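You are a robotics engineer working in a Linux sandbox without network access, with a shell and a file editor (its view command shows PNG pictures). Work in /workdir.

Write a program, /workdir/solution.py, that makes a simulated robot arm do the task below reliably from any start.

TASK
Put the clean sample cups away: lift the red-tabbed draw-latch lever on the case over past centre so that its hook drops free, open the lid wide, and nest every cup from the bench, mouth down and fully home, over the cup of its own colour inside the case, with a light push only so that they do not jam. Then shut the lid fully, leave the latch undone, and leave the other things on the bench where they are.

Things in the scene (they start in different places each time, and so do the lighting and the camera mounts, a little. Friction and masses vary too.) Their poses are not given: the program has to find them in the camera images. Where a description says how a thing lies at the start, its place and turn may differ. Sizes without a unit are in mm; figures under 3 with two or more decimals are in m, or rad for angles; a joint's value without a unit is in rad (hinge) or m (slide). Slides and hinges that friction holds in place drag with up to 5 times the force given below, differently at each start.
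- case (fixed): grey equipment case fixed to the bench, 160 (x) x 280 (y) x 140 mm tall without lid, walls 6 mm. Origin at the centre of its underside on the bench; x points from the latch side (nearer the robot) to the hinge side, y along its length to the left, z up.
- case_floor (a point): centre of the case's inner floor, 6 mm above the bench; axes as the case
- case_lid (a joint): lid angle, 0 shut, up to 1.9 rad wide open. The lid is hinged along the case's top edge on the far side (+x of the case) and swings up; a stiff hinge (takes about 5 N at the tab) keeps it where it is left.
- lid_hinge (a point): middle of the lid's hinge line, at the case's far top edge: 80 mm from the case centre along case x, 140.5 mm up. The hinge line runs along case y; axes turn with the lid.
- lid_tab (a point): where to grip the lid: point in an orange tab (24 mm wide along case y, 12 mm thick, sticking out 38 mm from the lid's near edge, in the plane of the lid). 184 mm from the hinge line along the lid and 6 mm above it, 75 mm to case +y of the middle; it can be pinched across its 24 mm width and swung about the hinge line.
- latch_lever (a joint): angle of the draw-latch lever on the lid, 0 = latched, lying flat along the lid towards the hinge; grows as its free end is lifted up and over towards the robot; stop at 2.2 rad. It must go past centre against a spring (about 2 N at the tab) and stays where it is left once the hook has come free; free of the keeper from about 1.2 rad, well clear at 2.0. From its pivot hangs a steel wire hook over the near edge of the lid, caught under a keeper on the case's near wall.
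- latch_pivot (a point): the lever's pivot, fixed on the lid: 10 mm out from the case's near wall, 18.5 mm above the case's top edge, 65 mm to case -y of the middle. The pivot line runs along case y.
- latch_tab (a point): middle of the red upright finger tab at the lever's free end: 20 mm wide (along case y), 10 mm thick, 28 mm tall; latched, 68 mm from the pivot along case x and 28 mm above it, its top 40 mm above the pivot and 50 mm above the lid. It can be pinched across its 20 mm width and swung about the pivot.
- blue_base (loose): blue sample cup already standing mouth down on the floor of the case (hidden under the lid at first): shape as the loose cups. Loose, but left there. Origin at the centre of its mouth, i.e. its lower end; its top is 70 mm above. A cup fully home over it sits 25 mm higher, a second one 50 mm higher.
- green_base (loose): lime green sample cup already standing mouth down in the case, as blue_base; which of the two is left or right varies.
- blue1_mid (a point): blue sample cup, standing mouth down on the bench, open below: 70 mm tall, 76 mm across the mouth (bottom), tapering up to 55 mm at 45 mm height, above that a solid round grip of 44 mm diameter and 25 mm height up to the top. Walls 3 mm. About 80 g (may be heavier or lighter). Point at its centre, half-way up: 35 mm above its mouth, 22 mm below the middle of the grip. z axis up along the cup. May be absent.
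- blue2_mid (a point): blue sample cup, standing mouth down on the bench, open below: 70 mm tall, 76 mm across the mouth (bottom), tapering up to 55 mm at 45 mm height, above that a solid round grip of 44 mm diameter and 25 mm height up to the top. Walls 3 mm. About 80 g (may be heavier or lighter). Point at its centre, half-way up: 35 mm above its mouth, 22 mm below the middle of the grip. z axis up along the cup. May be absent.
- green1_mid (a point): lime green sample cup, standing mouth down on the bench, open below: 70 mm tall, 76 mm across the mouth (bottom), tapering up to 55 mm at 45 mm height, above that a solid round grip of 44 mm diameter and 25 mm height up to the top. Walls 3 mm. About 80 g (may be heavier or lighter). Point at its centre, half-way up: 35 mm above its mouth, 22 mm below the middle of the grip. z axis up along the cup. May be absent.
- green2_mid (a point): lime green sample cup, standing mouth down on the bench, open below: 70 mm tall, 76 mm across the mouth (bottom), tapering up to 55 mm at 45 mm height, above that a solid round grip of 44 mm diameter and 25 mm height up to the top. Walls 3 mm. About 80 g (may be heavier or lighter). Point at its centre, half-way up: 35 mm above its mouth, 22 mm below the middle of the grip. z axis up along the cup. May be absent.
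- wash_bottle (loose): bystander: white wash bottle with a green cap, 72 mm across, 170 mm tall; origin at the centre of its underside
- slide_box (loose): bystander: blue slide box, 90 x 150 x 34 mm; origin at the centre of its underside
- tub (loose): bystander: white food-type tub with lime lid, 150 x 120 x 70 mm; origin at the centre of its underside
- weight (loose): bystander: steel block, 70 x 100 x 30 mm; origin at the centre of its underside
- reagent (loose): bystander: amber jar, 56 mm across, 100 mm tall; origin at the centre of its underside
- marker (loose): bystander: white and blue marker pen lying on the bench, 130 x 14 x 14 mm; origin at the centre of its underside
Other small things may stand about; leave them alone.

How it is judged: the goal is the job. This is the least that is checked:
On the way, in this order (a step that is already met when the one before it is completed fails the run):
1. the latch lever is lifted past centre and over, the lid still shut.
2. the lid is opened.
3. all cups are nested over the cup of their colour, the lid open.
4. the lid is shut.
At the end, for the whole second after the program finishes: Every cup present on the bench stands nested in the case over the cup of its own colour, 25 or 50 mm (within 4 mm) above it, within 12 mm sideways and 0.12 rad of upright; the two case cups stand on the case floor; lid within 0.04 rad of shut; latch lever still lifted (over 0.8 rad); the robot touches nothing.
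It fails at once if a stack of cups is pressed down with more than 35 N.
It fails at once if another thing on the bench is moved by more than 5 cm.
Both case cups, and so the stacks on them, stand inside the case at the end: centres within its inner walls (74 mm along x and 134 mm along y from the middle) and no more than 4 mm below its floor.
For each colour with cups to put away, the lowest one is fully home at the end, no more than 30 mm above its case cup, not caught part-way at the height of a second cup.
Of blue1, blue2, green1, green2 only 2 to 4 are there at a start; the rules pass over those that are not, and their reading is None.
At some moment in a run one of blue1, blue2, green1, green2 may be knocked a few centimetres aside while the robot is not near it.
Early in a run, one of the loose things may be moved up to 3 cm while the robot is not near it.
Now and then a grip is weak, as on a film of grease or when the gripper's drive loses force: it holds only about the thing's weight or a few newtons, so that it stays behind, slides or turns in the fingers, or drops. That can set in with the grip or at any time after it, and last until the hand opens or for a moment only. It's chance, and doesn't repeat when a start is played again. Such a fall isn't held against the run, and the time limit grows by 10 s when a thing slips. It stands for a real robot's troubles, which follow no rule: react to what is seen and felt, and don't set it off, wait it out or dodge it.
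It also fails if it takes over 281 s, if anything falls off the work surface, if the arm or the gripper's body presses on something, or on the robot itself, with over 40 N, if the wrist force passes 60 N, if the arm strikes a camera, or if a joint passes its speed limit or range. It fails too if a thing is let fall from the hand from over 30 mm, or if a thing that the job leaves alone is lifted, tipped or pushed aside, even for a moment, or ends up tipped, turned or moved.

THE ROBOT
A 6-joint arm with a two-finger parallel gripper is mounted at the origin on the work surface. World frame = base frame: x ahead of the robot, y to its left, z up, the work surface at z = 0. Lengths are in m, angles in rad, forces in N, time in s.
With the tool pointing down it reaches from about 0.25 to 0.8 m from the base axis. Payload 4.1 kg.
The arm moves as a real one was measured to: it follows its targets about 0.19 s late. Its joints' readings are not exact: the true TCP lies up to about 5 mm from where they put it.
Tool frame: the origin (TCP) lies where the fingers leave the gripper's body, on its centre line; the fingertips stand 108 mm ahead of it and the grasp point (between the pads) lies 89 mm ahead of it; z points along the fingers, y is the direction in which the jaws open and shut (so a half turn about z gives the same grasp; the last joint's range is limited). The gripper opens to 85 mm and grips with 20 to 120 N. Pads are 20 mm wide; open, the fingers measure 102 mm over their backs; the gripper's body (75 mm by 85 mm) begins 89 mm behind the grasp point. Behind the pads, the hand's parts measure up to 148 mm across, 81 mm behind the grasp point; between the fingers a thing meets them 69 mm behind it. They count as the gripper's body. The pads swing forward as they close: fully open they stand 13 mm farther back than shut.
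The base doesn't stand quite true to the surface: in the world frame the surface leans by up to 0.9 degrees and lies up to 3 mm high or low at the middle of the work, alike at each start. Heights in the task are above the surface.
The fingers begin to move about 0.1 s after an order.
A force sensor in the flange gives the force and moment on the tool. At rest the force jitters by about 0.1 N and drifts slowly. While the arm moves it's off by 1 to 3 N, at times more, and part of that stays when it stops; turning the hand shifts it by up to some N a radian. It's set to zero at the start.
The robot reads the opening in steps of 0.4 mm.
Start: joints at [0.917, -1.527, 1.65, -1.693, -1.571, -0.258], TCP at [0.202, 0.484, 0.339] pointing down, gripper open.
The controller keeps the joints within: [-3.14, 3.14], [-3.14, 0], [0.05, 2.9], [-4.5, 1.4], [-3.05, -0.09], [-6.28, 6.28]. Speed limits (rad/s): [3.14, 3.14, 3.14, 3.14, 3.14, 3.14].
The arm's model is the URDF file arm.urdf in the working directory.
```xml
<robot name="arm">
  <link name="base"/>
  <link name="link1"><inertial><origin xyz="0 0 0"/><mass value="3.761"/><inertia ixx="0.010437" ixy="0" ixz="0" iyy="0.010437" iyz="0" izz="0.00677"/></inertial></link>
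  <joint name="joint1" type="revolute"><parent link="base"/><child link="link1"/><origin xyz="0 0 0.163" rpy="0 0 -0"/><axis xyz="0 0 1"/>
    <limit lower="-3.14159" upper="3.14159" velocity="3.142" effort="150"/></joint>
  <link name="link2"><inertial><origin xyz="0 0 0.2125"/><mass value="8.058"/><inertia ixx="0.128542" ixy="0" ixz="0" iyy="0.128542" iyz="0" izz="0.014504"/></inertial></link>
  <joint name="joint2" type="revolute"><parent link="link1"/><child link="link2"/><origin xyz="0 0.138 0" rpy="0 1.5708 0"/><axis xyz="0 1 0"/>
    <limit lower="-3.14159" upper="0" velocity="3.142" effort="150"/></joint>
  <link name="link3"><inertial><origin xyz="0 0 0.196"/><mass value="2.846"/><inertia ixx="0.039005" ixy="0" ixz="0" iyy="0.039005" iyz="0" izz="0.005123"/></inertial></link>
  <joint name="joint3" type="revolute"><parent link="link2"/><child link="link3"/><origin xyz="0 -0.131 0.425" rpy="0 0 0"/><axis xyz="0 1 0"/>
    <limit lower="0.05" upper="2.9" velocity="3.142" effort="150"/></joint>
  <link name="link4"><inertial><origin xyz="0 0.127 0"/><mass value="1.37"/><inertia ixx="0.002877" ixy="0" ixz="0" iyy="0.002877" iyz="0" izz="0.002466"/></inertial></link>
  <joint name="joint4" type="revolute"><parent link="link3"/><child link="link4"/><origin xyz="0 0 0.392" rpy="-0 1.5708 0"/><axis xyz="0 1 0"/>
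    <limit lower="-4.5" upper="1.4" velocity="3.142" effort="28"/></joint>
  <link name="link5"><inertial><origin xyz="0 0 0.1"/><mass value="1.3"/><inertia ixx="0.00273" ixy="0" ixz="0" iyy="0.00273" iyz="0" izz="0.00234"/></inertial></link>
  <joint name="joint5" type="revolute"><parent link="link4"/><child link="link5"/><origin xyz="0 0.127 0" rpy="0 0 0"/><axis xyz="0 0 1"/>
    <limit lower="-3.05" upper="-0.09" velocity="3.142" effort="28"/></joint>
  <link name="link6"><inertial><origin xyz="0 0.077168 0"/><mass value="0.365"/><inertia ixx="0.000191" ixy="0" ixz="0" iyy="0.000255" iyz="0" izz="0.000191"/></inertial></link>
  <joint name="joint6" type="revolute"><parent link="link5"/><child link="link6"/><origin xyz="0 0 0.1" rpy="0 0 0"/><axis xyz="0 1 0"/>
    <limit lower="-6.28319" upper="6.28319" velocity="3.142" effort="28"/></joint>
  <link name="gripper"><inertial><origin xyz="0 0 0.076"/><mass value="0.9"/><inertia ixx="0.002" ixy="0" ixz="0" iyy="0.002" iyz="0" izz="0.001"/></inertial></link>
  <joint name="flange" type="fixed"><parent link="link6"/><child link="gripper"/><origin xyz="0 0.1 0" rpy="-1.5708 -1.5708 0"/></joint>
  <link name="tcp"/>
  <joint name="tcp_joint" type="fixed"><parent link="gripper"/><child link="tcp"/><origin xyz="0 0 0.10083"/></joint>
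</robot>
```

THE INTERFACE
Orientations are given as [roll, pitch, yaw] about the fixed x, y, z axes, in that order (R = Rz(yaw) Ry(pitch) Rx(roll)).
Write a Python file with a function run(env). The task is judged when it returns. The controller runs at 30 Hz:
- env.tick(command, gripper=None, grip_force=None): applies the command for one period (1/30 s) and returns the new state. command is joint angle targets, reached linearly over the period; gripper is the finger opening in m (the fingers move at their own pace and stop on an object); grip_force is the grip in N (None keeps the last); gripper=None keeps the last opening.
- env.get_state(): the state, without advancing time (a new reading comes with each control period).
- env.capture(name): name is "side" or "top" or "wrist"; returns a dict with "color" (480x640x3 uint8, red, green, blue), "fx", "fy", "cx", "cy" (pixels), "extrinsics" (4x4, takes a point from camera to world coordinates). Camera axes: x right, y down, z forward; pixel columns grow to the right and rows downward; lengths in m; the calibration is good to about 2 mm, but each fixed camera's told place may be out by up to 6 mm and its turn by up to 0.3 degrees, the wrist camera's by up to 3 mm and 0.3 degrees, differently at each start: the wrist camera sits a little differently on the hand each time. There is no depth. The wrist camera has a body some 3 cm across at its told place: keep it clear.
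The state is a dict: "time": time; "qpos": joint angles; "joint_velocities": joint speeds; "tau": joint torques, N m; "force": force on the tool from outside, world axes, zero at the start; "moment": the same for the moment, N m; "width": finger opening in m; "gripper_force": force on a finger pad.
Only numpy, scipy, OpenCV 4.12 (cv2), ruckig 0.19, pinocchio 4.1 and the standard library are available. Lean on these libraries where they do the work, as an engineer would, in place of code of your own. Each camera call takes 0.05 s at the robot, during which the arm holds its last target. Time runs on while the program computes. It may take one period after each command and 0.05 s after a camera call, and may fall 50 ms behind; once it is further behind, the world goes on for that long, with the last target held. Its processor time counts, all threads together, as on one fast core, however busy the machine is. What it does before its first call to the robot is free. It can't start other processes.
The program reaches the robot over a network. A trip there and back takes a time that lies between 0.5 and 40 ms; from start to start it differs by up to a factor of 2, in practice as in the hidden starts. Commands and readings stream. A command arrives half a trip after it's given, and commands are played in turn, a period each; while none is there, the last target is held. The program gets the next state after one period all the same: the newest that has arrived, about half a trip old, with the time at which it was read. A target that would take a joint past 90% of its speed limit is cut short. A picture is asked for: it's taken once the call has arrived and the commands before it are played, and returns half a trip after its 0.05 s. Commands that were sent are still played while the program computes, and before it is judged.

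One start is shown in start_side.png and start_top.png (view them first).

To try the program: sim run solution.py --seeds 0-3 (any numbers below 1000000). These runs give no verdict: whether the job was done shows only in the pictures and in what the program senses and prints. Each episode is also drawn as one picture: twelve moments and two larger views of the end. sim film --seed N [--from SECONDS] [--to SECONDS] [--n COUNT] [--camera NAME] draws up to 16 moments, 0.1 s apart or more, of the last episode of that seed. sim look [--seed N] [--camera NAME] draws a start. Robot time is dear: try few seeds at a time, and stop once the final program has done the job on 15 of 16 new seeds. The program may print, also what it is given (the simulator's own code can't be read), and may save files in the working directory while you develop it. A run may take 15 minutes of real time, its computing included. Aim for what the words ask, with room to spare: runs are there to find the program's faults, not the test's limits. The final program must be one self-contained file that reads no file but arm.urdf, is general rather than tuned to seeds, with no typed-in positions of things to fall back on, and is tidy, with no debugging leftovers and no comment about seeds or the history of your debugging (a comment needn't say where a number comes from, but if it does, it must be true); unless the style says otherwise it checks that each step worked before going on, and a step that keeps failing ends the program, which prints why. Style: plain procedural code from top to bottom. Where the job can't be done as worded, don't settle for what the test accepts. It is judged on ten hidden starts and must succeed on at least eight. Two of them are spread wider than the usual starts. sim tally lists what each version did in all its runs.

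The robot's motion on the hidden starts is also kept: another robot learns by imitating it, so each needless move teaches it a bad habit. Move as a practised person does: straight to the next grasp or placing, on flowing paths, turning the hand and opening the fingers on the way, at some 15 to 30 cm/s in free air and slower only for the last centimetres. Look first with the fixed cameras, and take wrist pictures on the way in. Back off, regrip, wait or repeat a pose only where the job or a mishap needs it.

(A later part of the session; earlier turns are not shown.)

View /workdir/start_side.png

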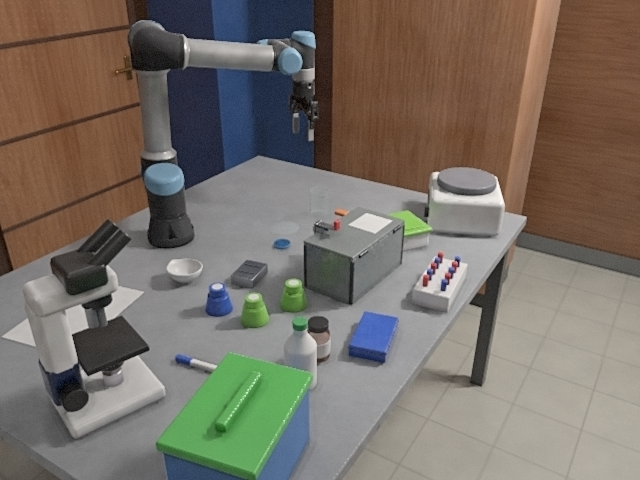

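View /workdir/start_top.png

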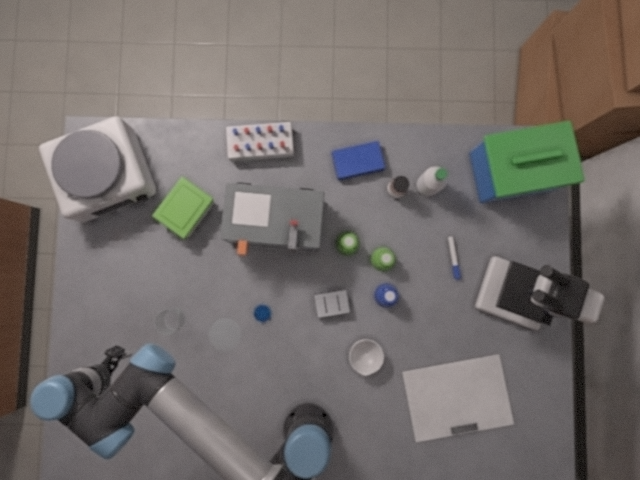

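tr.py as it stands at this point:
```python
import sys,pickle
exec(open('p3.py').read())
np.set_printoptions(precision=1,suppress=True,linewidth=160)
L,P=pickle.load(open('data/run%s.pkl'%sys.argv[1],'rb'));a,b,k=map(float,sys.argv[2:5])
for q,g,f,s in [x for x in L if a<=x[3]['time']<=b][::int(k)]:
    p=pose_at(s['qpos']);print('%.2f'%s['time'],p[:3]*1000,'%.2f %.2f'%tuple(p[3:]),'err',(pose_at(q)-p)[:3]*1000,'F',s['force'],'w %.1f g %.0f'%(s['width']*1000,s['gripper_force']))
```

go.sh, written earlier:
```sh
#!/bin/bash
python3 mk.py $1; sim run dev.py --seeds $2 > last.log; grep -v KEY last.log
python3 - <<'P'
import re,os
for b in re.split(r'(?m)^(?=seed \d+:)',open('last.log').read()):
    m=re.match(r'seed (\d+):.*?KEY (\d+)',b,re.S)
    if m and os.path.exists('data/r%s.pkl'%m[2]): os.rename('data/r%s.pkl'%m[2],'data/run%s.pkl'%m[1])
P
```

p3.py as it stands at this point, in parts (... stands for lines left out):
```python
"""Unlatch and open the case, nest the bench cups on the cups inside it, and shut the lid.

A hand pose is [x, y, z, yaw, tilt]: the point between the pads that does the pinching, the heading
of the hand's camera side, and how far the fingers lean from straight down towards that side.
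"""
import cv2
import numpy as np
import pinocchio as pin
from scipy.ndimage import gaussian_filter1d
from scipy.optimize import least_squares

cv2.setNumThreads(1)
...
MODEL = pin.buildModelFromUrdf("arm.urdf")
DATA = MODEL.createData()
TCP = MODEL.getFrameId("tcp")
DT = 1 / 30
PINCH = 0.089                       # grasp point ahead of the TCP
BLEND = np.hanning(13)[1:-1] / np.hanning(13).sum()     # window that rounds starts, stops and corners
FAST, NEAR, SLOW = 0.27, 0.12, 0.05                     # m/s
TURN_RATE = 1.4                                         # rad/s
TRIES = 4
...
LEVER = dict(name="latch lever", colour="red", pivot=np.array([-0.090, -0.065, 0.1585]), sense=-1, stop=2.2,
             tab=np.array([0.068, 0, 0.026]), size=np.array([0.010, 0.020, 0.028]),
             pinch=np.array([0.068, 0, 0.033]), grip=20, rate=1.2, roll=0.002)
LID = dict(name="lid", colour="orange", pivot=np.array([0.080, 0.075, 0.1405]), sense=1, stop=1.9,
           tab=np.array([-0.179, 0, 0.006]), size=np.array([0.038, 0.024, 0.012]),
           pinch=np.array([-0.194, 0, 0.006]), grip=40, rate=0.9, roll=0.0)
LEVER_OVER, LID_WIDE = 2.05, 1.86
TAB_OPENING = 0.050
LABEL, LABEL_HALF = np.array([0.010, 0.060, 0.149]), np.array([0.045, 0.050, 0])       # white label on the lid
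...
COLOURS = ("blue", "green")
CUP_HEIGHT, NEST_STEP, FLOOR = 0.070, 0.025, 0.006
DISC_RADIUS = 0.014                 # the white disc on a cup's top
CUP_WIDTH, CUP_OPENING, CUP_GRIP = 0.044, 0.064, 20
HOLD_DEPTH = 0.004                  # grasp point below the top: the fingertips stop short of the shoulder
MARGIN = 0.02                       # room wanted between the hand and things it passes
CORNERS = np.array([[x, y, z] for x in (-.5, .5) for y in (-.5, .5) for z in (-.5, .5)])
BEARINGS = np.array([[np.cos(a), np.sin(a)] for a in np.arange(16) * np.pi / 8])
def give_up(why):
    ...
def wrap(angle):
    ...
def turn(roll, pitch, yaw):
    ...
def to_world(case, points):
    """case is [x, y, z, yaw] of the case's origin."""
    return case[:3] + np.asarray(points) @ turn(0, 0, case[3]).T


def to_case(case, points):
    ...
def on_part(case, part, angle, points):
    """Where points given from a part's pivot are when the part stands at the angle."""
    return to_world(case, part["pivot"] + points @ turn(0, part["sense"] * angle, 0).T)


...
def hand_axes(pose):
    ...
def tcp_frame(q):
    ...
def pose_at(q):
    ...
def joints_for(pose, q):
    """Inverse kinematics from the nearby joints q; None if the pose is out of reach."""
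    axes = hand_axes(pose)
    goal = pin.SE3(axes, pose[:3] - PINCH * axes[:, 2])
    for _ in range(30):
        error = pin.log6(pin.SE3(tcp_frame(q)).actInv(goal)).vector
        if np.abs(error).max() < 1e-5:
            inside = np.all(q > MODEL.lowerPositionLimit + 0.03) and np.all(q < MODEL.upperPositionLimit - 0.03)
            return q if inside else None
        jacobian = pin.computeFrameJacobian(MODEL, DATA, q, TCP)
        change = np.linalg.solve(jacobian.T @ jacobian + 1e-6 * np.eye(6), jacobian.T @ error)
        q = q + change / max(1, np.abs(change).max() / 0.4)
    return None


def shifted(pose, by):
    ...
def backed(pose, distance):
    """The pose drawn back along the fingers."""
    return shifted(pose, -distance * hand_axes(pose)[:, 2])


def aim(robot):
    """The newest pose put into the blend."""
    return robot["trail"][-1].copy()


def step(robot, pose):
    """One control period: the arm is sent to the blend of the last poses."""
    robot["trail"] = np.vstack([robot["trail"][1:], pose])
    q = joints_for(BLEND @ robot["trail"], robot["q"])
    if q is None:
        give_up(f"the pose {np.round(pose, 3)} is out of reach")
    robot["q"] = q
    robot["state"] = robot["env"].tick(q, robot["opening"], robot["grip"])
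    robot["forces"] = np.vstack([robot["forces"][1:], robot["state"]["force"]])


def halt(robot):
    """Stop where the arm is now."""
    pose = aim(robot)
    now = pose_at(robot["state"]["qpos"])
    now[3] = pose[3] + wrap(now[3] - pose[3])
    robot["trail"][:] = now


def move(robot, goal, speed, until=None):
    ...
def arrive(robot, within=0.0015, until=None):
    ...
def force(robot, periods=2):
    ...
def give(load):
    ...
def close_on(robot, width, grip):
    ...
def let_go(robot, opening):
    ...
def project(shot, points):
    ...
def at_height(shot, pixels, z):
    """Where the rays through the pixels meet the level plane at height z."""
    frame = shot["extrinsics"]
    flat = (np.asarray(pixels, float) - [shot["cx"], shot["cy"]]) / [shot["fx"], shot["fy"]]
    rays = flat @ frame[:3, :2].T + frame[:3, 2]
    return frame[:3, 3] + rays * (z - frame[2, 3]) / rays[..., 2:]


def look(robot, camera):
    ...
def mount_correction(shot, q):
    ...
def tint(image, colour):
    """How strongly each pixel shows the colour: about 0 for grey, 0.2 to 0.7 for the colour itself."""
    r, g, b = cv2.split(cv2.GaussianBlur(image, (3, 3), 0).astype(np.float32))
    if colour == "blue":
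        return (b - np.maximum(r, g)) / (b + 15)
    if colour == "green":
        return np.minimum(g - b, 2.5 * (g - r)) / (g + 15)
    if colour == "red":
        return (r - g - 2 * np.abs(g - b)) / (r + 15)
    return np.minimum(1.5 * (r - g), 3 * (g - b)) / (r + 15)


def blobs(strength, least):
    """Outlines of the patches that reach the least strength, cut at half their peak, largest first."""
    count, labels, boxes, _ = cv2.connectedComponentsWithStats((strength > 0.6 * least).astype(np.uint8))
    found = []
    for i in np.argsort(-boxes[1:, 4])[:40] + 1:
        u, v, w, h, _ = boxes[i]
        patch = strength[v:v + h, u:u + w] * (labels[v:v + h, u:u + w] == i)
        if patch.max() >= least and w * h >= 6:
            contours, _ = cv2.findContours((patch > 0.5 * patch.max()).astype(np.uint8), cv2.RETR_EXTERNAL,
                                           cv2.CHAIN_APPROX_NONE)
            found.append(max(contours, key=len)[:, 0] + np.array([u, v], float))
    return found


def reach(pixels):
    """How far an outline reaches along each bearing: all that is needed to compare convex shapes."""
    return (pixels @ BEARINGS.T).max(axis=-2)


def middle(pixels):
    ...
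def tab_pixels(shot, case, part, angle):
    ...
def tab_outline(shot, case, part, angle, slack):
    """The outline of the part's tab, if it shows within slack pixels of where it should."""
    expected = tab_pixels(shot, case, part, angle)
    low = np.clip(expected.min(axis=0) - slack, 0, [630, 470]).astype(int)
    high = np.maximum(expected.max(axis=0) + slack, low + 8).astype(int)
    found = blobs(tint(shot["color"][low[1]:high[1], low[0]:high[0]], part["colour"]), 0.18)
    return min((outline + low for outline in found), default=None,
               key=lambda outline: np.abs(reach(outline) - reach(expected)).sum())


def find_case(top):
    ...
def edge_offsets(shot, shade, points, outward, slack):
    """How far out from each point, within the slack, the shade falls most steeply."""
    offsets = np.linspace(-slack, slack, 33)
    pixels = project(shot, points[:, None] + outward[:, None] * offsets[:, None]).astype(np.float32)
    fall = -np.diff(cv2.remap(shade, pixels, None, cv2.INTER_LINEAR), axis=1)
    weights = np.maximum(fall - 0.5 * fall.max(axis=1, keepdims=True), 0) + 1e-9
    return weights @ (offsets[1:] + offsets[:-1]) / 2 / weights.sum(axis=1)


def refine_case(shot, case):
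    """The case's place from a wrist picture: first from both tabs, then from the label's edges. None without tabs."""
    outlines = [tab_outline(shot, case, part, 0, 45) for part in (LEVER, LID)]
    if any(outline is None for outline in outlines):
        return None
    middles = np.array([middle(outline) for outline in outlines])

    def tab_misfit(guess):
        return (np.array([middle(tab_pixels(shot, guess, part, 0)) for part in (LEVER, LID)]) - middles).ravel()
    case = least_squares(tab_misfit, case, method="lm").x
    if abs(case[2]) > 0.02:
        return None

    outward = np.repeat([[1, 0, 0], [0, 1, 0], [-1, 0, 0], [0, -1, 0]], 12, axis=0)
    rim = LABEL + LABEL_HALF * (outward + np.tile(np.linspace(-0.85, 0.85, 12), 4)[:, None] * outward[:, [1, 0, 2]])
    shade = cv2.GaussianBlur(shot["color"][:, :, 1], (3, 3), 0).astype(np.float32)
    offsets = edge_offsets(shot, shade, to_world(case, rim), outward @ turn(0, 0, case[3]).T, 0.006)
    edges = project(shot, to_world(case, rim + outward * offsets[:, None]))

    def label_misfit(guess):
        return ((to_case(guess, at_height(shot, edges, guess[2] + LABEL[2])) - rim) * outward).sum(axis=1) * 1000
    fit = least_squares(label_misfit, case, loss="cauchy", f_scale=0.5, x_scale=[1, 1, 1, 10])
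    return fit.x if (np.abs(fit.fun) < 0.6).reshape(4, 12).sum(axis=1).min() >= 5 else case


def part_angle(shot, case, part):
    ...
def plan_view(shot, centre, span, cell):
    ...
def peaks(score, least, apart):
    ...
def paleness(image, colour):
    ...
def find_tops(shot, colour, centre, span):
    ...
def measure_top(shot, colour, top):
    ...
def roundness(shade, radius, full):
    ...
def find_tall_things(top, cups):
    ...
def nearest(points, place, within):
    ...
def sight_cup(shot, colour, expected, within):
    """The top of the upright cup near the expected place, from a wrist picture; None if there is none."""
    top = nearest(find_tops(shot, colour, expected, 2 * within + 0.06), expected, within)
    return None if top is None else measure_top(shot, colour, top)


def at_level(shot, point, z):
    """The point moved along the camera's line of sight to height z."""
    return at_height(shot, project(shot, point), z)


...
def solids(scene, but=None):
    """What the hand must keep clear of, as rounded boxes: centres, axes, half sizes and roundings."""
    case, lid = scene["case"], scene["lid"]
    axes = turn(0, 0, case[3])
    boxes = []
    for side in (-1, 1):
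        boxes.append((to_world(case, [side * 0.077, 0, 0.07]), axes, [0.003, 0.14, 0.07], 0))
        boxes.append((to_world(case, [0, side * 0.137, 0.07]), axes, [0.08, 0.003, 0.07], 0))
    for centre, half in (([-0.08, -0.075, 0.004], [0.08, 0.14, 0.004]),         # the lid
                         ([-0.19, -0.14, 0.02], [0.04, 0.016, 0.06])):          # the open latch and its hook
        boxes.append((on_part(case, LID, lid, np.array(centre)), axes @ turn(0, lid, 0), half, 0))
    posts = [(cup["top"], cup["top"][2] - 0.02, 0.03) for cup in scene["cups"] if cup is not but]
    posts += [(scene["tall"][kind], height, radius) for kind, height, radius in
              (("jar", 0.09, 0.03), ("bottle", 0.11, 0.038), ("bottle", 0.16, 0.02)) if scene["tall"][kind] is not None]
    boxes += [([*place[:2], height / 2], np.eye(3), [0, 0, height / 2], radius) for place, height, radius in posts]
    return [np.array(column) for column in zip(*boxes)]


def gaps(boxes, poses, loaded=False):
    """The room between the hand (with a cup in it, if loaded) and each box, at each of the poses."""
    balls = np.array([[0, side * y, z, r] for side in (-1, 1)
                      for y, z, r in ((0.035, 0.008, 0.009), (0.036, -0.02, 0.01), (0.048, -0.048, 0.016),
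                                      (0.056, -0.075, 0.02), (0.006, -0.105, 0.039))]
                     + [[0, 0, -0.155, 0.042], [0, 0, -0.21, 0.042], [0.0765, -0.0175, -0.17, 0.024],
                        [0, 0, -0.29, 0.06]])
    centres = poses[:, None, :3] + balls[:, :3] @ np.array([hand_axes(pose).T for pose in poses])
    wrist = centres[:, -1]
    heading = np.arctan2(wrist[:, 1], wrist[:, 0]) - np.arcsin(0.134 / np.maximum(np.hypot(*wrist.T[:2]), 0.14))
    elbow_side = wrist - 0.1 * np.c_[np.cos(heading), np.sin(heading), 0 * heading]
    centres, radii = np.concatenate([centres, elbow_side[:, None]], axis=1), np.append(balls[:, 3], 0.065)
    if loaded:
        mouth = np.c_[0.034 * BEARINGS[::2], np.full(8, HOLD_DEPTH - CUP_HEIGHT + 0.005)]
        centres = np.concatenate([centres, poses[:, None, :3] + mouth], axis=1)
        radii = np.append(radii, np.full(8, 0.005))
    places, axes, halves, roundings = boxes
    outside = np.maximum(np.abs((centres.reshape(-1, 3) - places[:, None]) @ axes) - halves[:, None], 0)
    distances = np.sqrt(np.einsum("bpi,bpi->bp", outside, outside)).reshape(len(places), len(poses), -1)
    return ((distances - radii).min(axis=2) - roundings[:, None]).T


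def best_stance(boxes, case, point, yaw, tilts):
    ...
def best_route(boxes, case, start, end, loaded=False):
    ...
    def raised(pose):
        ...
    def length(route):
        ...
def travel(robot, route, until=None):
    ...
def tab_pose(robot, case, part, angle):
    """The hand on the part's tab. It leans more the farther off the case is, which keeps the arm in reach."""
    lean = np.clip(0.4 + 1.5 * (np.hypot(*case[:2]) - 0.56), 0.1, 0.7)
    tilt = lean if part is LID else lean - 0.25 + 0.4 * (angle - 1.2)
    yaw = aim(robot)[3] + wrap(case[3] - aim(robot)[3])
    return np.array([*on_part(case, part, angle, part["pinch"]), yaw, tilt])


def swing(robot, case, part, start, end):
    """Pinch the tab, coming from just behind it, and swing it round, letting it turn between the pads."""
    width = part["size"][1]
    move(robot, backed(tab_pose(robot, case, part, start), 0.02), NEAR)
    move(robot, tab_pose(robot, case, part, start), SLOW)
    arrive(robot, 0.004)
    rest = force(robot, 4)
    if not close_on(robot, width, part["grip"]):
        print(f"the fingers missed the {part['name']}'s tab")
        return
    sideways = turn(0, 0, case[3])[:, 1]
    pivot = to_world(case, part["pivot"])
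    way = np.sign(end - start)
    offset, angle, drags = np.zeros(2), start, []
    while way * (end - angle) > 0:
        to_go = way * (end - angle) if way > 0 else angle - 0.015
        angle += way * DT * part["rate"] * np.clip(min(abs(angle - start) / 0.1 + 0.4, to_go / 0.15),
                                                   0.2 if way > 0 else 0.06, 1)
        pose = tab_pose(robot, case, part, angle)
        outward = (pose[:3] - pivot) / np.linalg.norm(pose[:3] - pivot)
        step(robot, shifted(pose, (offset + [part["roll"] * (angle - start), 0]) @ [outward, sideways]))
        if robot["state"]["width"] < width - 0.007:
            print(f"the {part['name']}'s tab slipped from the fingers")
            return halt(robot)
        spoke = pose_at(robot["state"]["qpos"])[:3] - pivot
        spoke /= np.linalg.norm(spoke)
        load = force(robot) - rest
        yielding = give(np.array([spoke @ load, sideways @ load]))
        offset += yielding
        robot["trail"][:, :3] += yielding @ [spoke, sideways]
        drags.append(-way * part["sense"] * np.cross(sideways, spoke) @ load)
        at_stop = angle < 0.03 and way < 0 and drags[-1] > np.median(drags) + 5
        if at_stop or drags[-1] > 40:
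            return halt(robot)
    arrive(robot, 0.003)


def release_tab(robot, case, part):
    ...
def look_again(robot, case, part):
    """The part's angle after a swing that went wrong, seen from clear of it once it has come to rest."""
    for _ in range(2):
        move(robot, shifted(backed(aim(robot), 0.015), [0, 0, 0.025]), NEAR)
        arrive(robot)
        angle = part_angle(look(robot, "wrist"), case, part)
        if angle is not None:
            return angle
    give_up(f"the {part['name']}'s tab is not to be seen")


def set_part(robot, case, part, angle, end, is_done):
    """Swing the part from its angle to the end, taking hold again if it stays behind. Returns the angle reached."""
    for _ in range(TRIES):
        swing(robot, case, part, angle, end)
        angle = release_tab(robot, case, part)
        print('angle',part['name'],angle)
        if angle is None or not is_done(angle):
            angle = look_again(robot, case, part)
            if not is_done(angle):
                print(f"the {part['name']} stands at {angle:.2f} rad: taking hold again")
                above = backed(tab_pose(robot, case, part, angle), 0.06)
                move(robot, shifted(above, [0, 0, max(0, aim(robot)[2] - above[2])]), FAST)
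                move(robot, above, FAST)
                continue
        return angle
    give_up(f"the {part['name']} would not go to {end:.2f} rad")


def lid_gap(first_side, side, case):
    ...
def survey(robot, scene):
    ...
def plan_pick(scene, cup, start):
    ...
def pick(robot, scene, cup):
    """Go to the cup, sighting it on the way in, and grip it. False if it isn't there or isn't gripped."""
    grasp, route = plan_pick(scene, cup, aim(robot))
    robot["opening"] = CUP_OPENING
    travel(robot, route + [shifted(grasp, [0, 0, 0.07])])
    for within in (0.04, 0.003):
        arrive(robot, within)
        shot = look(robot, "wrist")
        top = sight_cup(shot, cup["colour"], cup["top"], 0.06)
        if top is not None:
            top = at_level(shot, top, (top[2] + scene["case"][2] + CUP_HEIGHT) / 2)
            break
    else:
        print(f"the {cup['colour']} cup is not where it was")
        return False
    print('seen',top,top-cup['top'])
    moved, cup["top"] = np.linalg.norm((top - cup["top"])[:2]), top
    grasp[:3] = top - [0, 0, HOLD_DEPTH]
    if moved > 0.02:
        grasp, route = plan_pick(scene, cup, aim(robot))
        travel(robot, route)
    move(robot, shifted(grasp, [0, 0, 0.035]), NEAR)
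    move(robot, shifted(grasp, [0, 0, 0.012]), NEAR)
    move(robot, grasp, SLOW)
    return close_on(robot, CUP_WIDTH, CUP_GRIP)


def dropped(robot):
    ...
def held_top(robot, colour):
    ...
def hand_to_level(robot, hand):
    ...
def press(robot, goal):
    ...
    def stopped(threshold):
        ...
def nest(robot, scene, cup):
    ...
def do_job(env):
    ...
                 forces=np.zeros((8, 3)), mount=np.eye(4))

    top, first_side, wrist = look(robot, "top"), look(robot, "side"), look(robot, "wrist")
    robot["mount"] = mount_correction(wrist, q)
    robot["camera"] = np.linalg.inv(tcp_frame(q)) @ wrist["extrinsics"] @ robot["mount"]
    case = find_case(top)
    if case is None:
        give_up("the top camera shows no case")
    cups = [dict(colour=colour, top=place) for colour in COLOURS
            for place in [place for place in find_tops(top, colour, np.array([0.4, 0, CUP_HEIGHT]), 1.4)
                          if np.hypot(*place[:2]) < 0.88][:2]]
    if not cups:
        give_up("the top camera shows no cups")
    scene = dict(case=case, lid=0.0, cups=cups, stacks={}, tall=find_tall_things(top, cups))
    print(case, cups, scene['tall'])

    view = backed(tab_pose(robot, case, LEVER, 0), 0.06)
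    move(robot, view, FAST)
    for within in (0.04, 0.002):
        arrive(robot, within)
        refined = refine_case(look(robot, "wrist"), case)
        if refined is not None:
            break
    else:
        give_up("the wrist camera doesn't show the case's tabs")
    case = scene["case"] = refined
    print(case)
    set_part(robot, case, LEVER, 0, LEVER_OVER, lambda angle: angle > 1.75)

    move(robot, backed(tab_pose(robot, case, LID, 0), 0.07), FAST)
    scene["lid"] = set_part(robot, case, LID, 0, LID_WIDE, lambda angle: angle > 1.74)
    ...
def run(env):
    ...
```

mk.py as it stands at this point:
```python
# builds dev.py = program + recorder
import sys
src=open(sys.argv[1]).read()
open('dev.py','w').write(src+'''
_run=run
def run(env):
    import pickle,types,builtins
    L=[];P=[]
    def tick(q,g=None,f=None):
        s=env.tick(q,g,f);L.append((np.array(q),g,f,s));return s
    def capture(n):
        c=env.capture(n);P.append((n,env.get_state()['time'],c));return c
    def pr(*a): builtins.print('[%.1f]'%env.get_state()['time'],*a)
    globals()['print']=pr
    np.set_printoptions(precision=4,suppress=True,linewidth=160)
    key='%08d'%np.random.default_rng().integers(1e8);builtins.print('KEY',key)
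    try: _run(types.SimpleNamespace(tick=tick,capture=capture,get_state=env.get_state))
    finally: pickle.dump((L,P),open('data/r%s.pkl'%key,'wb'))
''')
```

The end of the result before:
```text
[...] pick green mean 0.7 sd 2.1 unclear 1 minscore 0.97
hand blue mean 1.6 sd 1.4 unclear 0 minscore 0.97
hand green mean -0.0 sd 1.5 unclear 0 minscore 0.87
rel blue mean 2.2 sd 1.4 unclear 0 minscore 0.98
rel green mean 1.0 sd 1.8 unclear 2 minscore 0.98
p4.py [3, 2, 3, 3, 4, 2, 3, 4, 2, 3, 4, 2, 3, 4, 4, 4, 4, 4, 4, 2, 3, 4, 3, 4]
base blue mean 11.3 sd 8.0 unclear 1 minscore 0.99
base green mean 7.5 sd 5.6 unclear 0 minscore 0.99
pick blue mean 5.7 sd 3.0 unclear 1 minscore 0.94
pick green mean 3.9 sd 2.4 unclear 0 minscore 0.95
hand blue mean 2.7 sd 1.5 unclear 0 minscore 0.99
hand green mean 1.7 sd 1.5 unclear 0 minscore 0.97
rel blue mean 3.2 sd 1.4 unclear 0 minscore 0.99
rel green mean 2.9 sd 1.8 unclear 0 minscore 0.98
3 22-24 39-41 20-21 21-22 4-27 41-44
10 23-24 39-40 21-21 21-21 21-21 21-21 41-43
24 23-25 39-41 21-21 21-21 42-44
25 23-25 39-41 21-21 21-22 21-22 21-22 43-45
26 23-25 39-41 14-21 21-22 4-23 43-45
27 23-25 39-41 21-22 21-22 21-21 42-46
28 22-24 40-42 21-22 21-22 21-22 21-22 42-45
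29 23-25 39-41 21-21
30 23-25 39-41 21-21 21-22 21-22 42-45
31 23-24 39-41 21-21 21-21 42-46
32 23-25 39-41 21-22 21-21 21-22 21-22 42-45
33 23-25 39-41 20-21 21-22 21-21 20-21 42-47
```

```bash
cd /workdir; python3 tr.py 3 30.6 35.2 5|cut -c1-32,57-;echo; python3 tr.py 26 32.3 37.5 5 |cut -c1-32,57-
```

```text
30.62 [ 399.4 -167.6   72. ] 0.52.7] F [ 0.2 -0.7 -0.2] w 64.0 g 0
30.79 [ 399.4 -167.6   69.8] 0.50.5] F [ 0.2 -0.3  0.2] w 52.0 g 0
30.96 [ 399.6 -167.8   69.7] 0.5.4] F [-0.5 -0.1  6.9] w 42.5 g 22
31.12 [ 399.5 -167.6   69.6] 0.5.7] F [ 0.3 -0.8 -0.6] w 43.6 g 5
31.29 [ 399.3 -167.4   75.5] 0.51.5] F [ 0.3 -0.3 -2.9] w 41.7 g 27
31.46 [ 400.6 -166.6   94.4] 0.57. ] F [-0.2 -1.3 -2.4] w 41.7 g 27
31.62 [ 411.2 -156.8  118.1] 0.51. ] F [-0.2 -1.2 -2. ] w 41.7 g 27
31.79 [ 432.3 -136.8  144.9] 0.52.6] F [-0.6 -1.3 -2.4] w 41.7 g 27
31.96 [ 456.6 -113.3  173.1] 0.52.8] F [ 0.2 -1.3 -2.3] w 41.7 g 27
32.12 [481.6 -89.  201.4] 0.55 -] F [ 0.1 -2.2 -1.3] w 41.7 g 27
32.29 [507.7 -63.7 226.1] 0.55 0 F [ 0.6 -1.  -0.9] w 41.7 g 27
32.46 [536.9 -35.2 237.3] 0.55 0 F [-0.6 -1.5 -0.8] w 41.7 g 27
32.62 [568.2  -4.6 239.9] 0.55 -] F [-0.3 -1.6 -1.7] w 41.7 g 27
32.79 [599.6  25.9 239.5] 0.55 0.3] F [ 0.2  0.2 -0.3] w 41.7 g 27
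33.02 [625.4  52.2 220.1] 0.55 -5.4] F [ 0.1 -0.  -1.7] w 41.7 g 27
33.19 [629.3  56.3 207. ] 0.55 -6.2] F [-0.4 -1.1 -1.8] w 41.7 g 27
33.36 [630.3  57.2 192.2] 0.55 -9.8] F [-0.1 -1.9 -0.5] w 41.7 g 27
33.52 [630.5  57.4 175.2] 0.55 -7.3] F [ 0.9 -1.4 -0.2] w 41.7 g 27
33.69 [630.5  57.5 160.3] 0.55 -3.7] F [ 0.2  0.4 -1.6] w 41.7 g 27
33.86 [630.4  57.5 148.9] 0.55 -] F [ 0.   0.2 -1.5] w 41.7 g 27
34.02 [630.4  57.5 140.9] 0.55 - [-0.  -0.9 -1.1] w 41.7 g 27
34.19 [630.4  57.5 135.1] 0.55 -] F [ 0.7 -0.9 -1. ] w 41.7 g 27
34.36 [630.4  57.5 131.9] 0.55 -] F [ 0.5 -0.4 -0.8] w 41.7 g 27
34.52 [630.4  57.5 129.9] 0.55 -] F [ 0.8 -0.3 -1.1] w 41.7 g 27
34.69 [630.4  57.5 128.2] 0.55 -] F [ 0.5 -1.  -1.3] w 41.7 g 27
34.86 [630.7  57.6 127.6] 0.55 0 F [-1.3  0.3  8.4] w 41.7 g 28
35.08 [630.5  57.5 127.6] 0.55 0 F [ 0.3 -0.8 -0.4] w 64.0 g 0

32.32 [ 450.6 -236.7   76.8] 0.8.6] F [0.3 0.5 0.2] w 64.0 g 0
32.48 [ 450.7 -236.7   73.9] 0.8.7] F [-0.3  0.   0.4] w 56.7 g 0
32.65 [ 450.9 -237.    73.6] 0.80.5] F [0.  0.2 4.3] w 42.1 g 22
32.82 [ 451.  -237.    73.6] 0.82.1] F [0.2 0.2 4.2] w 42.1 g 22
32.98 [ 450.5 -236.6   77.1] 0.8.7] F [ 0.2  0.2 -2.1] w 42.1 g 21
33.15 [ 450.9 -236.1   93.9] 0.85.9] F [ 0.1 -0.4 -2.6] w 42.1 g 21
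33.32 [ 454.2 -225.2  116.4] 0.88.5] F [-0.3 -0.9 -2.4] w 42.1 g 21
33.48 [ 462.3 -197.6  141.2] 0.80.1] F [-0.4 -0.3 -1.2] w 42.1 g 21
33.65 [ 472.1 -163.7  167.3] 0.80.5] F [ 0.6  0.4 -0.9] w 42.1 g 21
33.82 [ 482.1 -128.3  193.6] 0.80.2] F [-0.8 -0.6 -0.9] w 42.1 g 21
33.98 [492.2 -92.4 218.9] 0.87 0 F [-0.3  0.6 -3. ] w 42.1 g 21
34.15 [502.9 -53.9 234.5] 0.87 0 F [ 0.1 -0.6 -0.5] w 42.1 g 21
34.32 [514.5 -12.3 239. ] 0.87 0 F [-0.1 -0.8 -1.7] w 42.1 g 21
34.48 [526.4  30.2 239.8] 0.87 -] F [ 0.7 -0.2 -1. ] w 42.1 g 21
34.65 [537.8  71.1 238.3] 0.88 0.6] F [ 0.2  0.5 -1.1] w 42.1 g 21
34.88 [545.4 100.8 218.6] 0.88 -3.9] F [-0.2  0.9 -0.6] w 42.1 g 21
35.05 [546.4 104.6 206.4] 0.88 -7. ] F [-0.2  0.2 -0.8] w 42.1 g 21
35.22 [546.6 105.2 191.3] 0.88 -8.8] F [-0.1 -0.  -1.3] w 42.1 g 21
35.38 [546.6 105.3 175.1] 0.87 -6.9] F [ 0.5 -0.  -0.9] w 42.1 g 21
35.55 [546.5 105.3 160.7] 0.87 -2.6] F [ 0.2 -0.1 -0.6] w 42.1 g 21
35.72 [546.5 105.3 150.2] 0.87 -] F [-0.5  0.5 -0.8] w 42.1 g 21
35.88 [546.5 105.3 142.6] 0.87 -] F [-0.3  0.6 -1. ] w 42.1 g 21
36.05 [546.4 105.3 137.3] 0.87 -] F [ 0.5  0.3 -0.3] w 42.1 g 21
36.22 [546.4 105.3 134.5] 0.87 -] F [ 0.3  0.4 -0.6] w 42.1 g 21
36.38 [546.4 105.3 132.6] 0.87 -] F [ 0.3  0.1 -1. ] w 42.1 g 21
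36.55 [546.4 105.3 130.9] 0.87 -] F [ 0.1  0.2 -0.6] w 42.1 g 21
36.72 [546.4 105.3 129.3] 0.87 -] F [-0.4  0.3  0.2] w 42.1 g 21
36.88 [546.5 105.3 127.7] 0.87 0[0.1 0.2 1.2] w 43.6 g 5
37.05 [546.5 105.3 126. ] 0.87 0[-0.2  0.2  1. ] w 43.2 g 7
37.22 [546.8 105.4 125.6] 0.88 0 F [-0.1  0.9  0.2] w 44.7 g 0
37.45 [546.5 105.3 125.7] 0.87 0[-0.1  0.2 -0.4] w 64.0 g 0
```

```bash
cd /workdir; cat > solution.py <<'E'
"""Unlatch and open the case, nest the bench cups on the cups inside it, and shut the lid.

A hand pose is [x, y, z, yaw, tilt]: the grasp point, the heading of the hand's camera side, and how
far the fingers lean from straight down towards that side. A cup is known by the centre of its top.
`robot` holds the arm's commands and readings, `scene` what has been seen so far. The job is do_job().
"""
import cv2
import numpy as np
import pinocchio as pin
from scipy.ndimage import gaussian_filter1d
from scipy.optimize import differential_evolution, least_squares

cv2.setNumThreads(1)

# ---------------------------------------------------------------- robot
MODEL = pin.buildModelFromUrdf("arm.urdf")
DATA = MODEL.createData()
TCP = MODEL.getFrameId("tcp")
DT = 1 / 30
GRASP_POINT = 0.089                                     # ahead of the TCP
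BLEND = np.hanning(13)[1:-1] / np.hanning(13).sum()     # window that rounds starts, stops and corners
FAST, NEAR, SLOW = 0.27, 0.14, 0.05                     # m/s
TURN_RATE = 1.4                                         # rad/s
MARGIN = 0.02                                           # room wanted between the hand and what it passes
TRIES = 5
# The hand as balls (x, y, z, radius) about the grasp point: fingers, linkage and body, then camera and wrist.
HAND = np.array([[0, side * y, z, radius] for side in (-1, 1)
                 for y, z, radius in ((0.035, 0.008, 0.009), (0.036, -0.02, 0.01), (0.048, -0.048, 0.016),
                                      (0.056, -0.075, 0.02), (0.006, -0.105, 0.039))]
                + [[0, 0, -0.155, 0.042], [0, 0, -0.21, 0.042], [0.0765, -0.0175, -0.17, 0.024], [0, 0, -0.29, 0.06]])

# ---------------------------------------------------------------- case, in its own frame
# A hinged part: its pivot, its sense of turning about y, and, from the pivot at angle 0, its tab and the
# point to pinch. The pads pivot on the tab's outer end, so that point is near the end; `roll` is how far
# the tab rolls outwards between the pads per radian.
LEVER = dict(name="latch lever", colour="red", pivot=np.array([-0.090, -0.065, 0.1585]), sense=-1, stop=2.2,
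             tab=np.array([0.068, 0, 0.026]), size=np.array([0.010, 0.020, 0.028]),
             pinch=np.array([0.068, 0, 0.033]), roll=0.002, grip=20, rate=1.2)
LID = dict(name="lid", colour="orange", pivot=np.array([0.080, 0.075, 0.1405]), sense=1, stop=1.9,
           tab=np.array([-0.179, 0, 0.006]), size=np.array([0.038, 0.024, 0.012]),
           pinch=np.array([-0.194, 0, 0.006]), roll=0.0, grip=40, rate=0.9)
LEVER_OVER, LID_WIDE, LID_PAST_SHUT = 2.02, 1.87, -0.04
TAB_OPENING = 0.050
CASE_HALF = np.array([0.080, 0.140])
LABEL, LABEL_HALF = np.array([0.010, 0.060, 0.149]), np.array([0.045, 0.050, 0])       # white label on the lid

# ---------------------------------------------------------------- cups
COLOURS = ("blue", "green")
CUP_HEIGHT, NEST_STEP, CASE_FLOOR = 0.070, 0.025, 0.006
CUP_RINGS = np.array([[0.070, 0.038], [0.025, 0.0275], [0.025, 0.022], [0, 0.022]])     # depth below top, radius
DISC_RADIUS = 0.014                 # the white disc on a cup's top
CUP_WIDTH, CUP_OPENING, CUP_GRIP = 0.044, 0.064, 20
HOLD_DEPTH = 0.003                  # grasp point below the top: the fingertips stop short of the shoulder

UP = np.array([0.0, 0, 1])
CORNERS = np.array([[x, y, z] for x in (-.5, .5) for y in (-.5, .5) for z in (-.5, .5)])
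BEARINGS = np.array([[np.cos(angle), np.sin(angle)] for angle in np.arange(16) * np.pi / 8])


# ================================================================ geometry
def give_up(why):
    raise RuntimeError(why)


def wrap(angle):
    return (angle + np.pi) % (2 * np.pi) - np.pi


def turn(roll, pitch, yaw):
    return pin.rpy.rpyToMatrix(float(roll), float(pitch), float(yaw))


def apart(one, other):
    """Distance in plan."""
    return np.linalg.norm(one[:2] - other[:2])


def nearest(points, place, within):
    """The point nearest to the place in plan; None if there is none within that distance."""
    return min((point for point in points if apart(point, place) < within),
               key=lambda point: apart(point, place), default=None)


def to_world(case, points):
    """case is [x, y, z, yaw] of the case's origin."""
    return case[:3] + np.asarray(points) @ turn(0, 0, case[3]).T


def to_case(case, points):
    return (np.asarray(points) - case[:3]) @ turn(0, 0, case[3])


def in_case(case, point):
    return np.all(np.abs(to_case(case, point)[:2]) < CASE_HALF)


def on_part(case, part, angle, points):
    """Where points given from a part's pivot are when the part stands at the angle."""
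    return to_world(case, part["pivot"] + points @ turn(0, part["sense"] * angle, 0).T)


def hand_axes(pose):
    return turn(np.pi, -pose[4], pose[3])


def shifted(pose, by):
    return pose + np.array([*by, 0, 0])


def raised(pose, by):
    return shifted(pose, by * UP)


def backed(pose, distance):
    """The pose drawn back along the fingers."""
    return shifted(pose, -distance * hand_axes(pose)[:, 2])


def tcp_frame(q):
    pin.framesForwardKinematics(MODEL, DATA, q)
    return DATA.oMf[TCP].homogeneous


def pose_at(q):
    frame = tcp_frame(q)
    return np.array([*(frame[:3, 3] + GRASP_POINT * frame[:3, 2]),
                     np.arctan2(frame[0, 1], -frame[1, 1]), np.arctan2(frame[2, 0], -frame[2, 2])])


def joints_for(pose, q):
    """Inverse kinematics from the nearby joints q; None if the pose is out of reach."""
    axes = hand_axes(pose)
    goal = pin.SE3(axes, pose[:3] - GRASP_POINT * axes[:, 2])
    for _ in range(30):
        error = pin.log6(pin.SE3(tcp_frame(q)).actInv(goal)).vector
        if np.abs(error).max() < 1e-5:
            inside = np.all(q > MODEL.lowerPositionLimit + 0.03) and np.all(q < MODEL.upperPositionLimit - 0.03)
            return q if inside else None
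        jacobian = pin.computeFrameJacobian(MODEL, DATA, q, TCP)
        change = np.linalg.solve(jacobian.T @ jacobian + 1e-6 * np.eye(6), jacobian.T @ error)
        q = q + change / max(1, np.abs(change).max() / 0.4)
    return None


# ================================================================ motion
def aim(robot):
    """The newest pose put into the blend."""
    return robot["trail"][-1].copy()


def hand_at(robot):
    return pose_at(robot["state"]["qpos"])[:3]


def force(robot, periods=2):
    return robot["forces"][-periods:].mean(axis=0)


def step(robot, pose):
    """One control period: the arm is sent to the blend of the last poses."""
    robot["trail"] = np.vstack([robot["trail"][1:], pose])
    q = joints_for(BLEND @ robot["trail"], robot["q"])
    if q is None:
        give_up(f"the pose {np.round(pose, 3)} is out of reach")
    robot["q"] = q
    robot["state"] = robot["env"].tick(q, robot["opening"], robot["grip"])
    robot["forces"] = np.vstack([robot["forces"][1:], robot["state"]["force"]])


def halt(robot):
    """Stop where the arm is now."""
    now, yaw = pose_at(robot["state"]["qpos"]), aim(robot)[3]
    now[3] = yaw + wrap(now[3] - yaw)
    robot["trail"][:] = now
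    step(robot, now)


def move(robot, goal, speed, until=None):
    """Head straight for the goal, flowing on into the next move. True if until(robot) cut the move short."""
    start = aim(robot)
    seconds = max(np.linalg.norm(goal[:3] - start[:3]) / speed, np.abs(goal[3:] - start[3:]).max() / TURN_RATE)
    for pose in np.linspace(start, goal, int(np.ceil(seconds / DT - 1e-6)) + 1)[1:]:
        step(robot, pose)
        if until and until(robot):
            return True
    return False


def travel(robot, route, until=None):
    return any(move(robot, pose, FAST, until) for pose in route)


def arrive(robot, within):
    """Let the arm come within that distance of its aim."""
    for _ in range(30):
        if np.linalg.norm(hand_at(robot) - aim(robot)[:3]) < within:
            break
        step(robot, aim(robot))


def wait(robot, seconds):
    for _ in range(round(seconds / DT)):
        step(robot, aim(robot))


def close_on(robot, width, grip):
    """Close the fingers. True if they stop on something of that width."""
    robot["opening"], robot["grip"] = 0.0, grip
    widths = []
    for _ in range(45):
        step(robot, aim(robot))
        widths.append(robot["state"]["width"])
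        if len(widths) > 7 and widths[-4] - widths[-1] < 0.0005:
            break
    return abs(widths[-1] - width) < 0.005


def let_go(robot, opening):
    """Open the fingers, and wait until they are nearly at that opening."""
    robot["opening"] = opening
    for _ in range(30):
        step(robot, aim(robot))
        if robot["state"]["width"] > opening - 0.012:
            break


# ================================================================ cameras
def look(robot, camera):
    shot = dict(robot["env"].capture(camera))
    if camera == "wrist":
        shot["extrinsics"] = shot["extrinsics"] @ robot["mount"]
    return shot


def project(shot, points):
    frame = shot["extrinsics"]
    seen = (np.asarray(points) - frame[:3, 3]) @ frame[:3, :3]
    return seen[..., :2] / seen[..., 2:] * [shot["fx"], shot["fy"]] + [shot["cx"], shot["cy"]]


def at_height(shot, pixels, z):
    """Where the rays through the pixels meet the level plane at height z."""
    frame = shot["extrinsics"]
    flat = (np.asarray(pixels, float) - [shot["cx"], shot["cy"]]) / [shot["fx"], shot["fy"]]
    rays = flat @ frame[:3, :2].T + frame[:3, 2]
    return frame[:3, 3] + rays * (z - frame[2, 3]) / rays[..., 2:]


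def along_sight(shot, point, z):
    """The point moved along the camera's line of sight to height z."""
    return at_height(shot, project(shot, point), z)


def plan_view(shot, centre, span, cell):
    """The picture as seen from straight above on the level plane through centre, and the place of its cell (0, 0)."""
    size = int(span / cell)
    corner = centre - [span / 2, span / 2, 0]
    cells = np.float32([[0, 0], [size, 0], [size, size], [0, size]])
    pixels = project(shot, corner + np.c_[cells * cell, np.zeros(4)]).astype(np.float32)
    return cv2.warpPerspective(shot["color"], cv2.getPerspectiveTransform(pixels, cells), (size, size)), corner


def channels(image):
    return cv2.split(cv2.GaussianBlur(image, (3, 3), 0).astype(np.float32))


def tint(image, colour):
    """How strongly each pixel shows the colour: about 0 for grey, 0.2 to 0.7 for the colour itself."""
    r, g, b = channels(image)
    if colour == "blue":
        return (b - np.maximum(r, g)) / (b + 15)
    if colour == "green":
        return np.minimum(g - b, 2.5 * (g - r)) / (g + 15)
    if colour == "red":
        return (r - g - 2 * np.abs(g - b)) / (r + 15)
    return np.minimum(1.5 * (r - g), 3 * (g - b)) / (r + 15)


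def paleness(image, colour):
    """About 0 on white and grey, in light or shade, and well below 0 on a cup of the colour."""
    r, g, b = channels(image)
    return r - b if colour == "blue" else b - g


def blobs(strength, least):
    """Outlines of the patches that reach the least strength, cut at half their peak, largest first."""
    _, labels, boxes, _ = cv2.connectedComponentsWithStats((strength > 0.6 * least).astype(np.uint8))
    found = []
    for i in np.argsort(-boxes[1:, 4])[:60] + 1:
        u, v, w, h, _ = boxes[i]
        patch = strength[v:v + h, u:u + w] * (labels[v:v + h, u:u + w] == i)
        if patch.max() >= least and w * h >= 6:
            contours, _ = cv2.findContours((patch > 0.5 * patch.max()).astype(np.uint8), cv2.RETR_EXTERNAL,
                                           cv2.CHAIN_APPROX_NONE)
            found.append(max(contours, key=len)[:, 0] + np.array([u, v], float))
    return found


def extent(pixels):
    """How far an outline reaches along each bearing: all that is needed to compare convex shapes."""
    return (pixels @ BEARINGS.T).max(axis=-2)


def middle(pixels):
    return extent(pixels) @ BEARINGS / 8


def roundness(shade, radius, clear):
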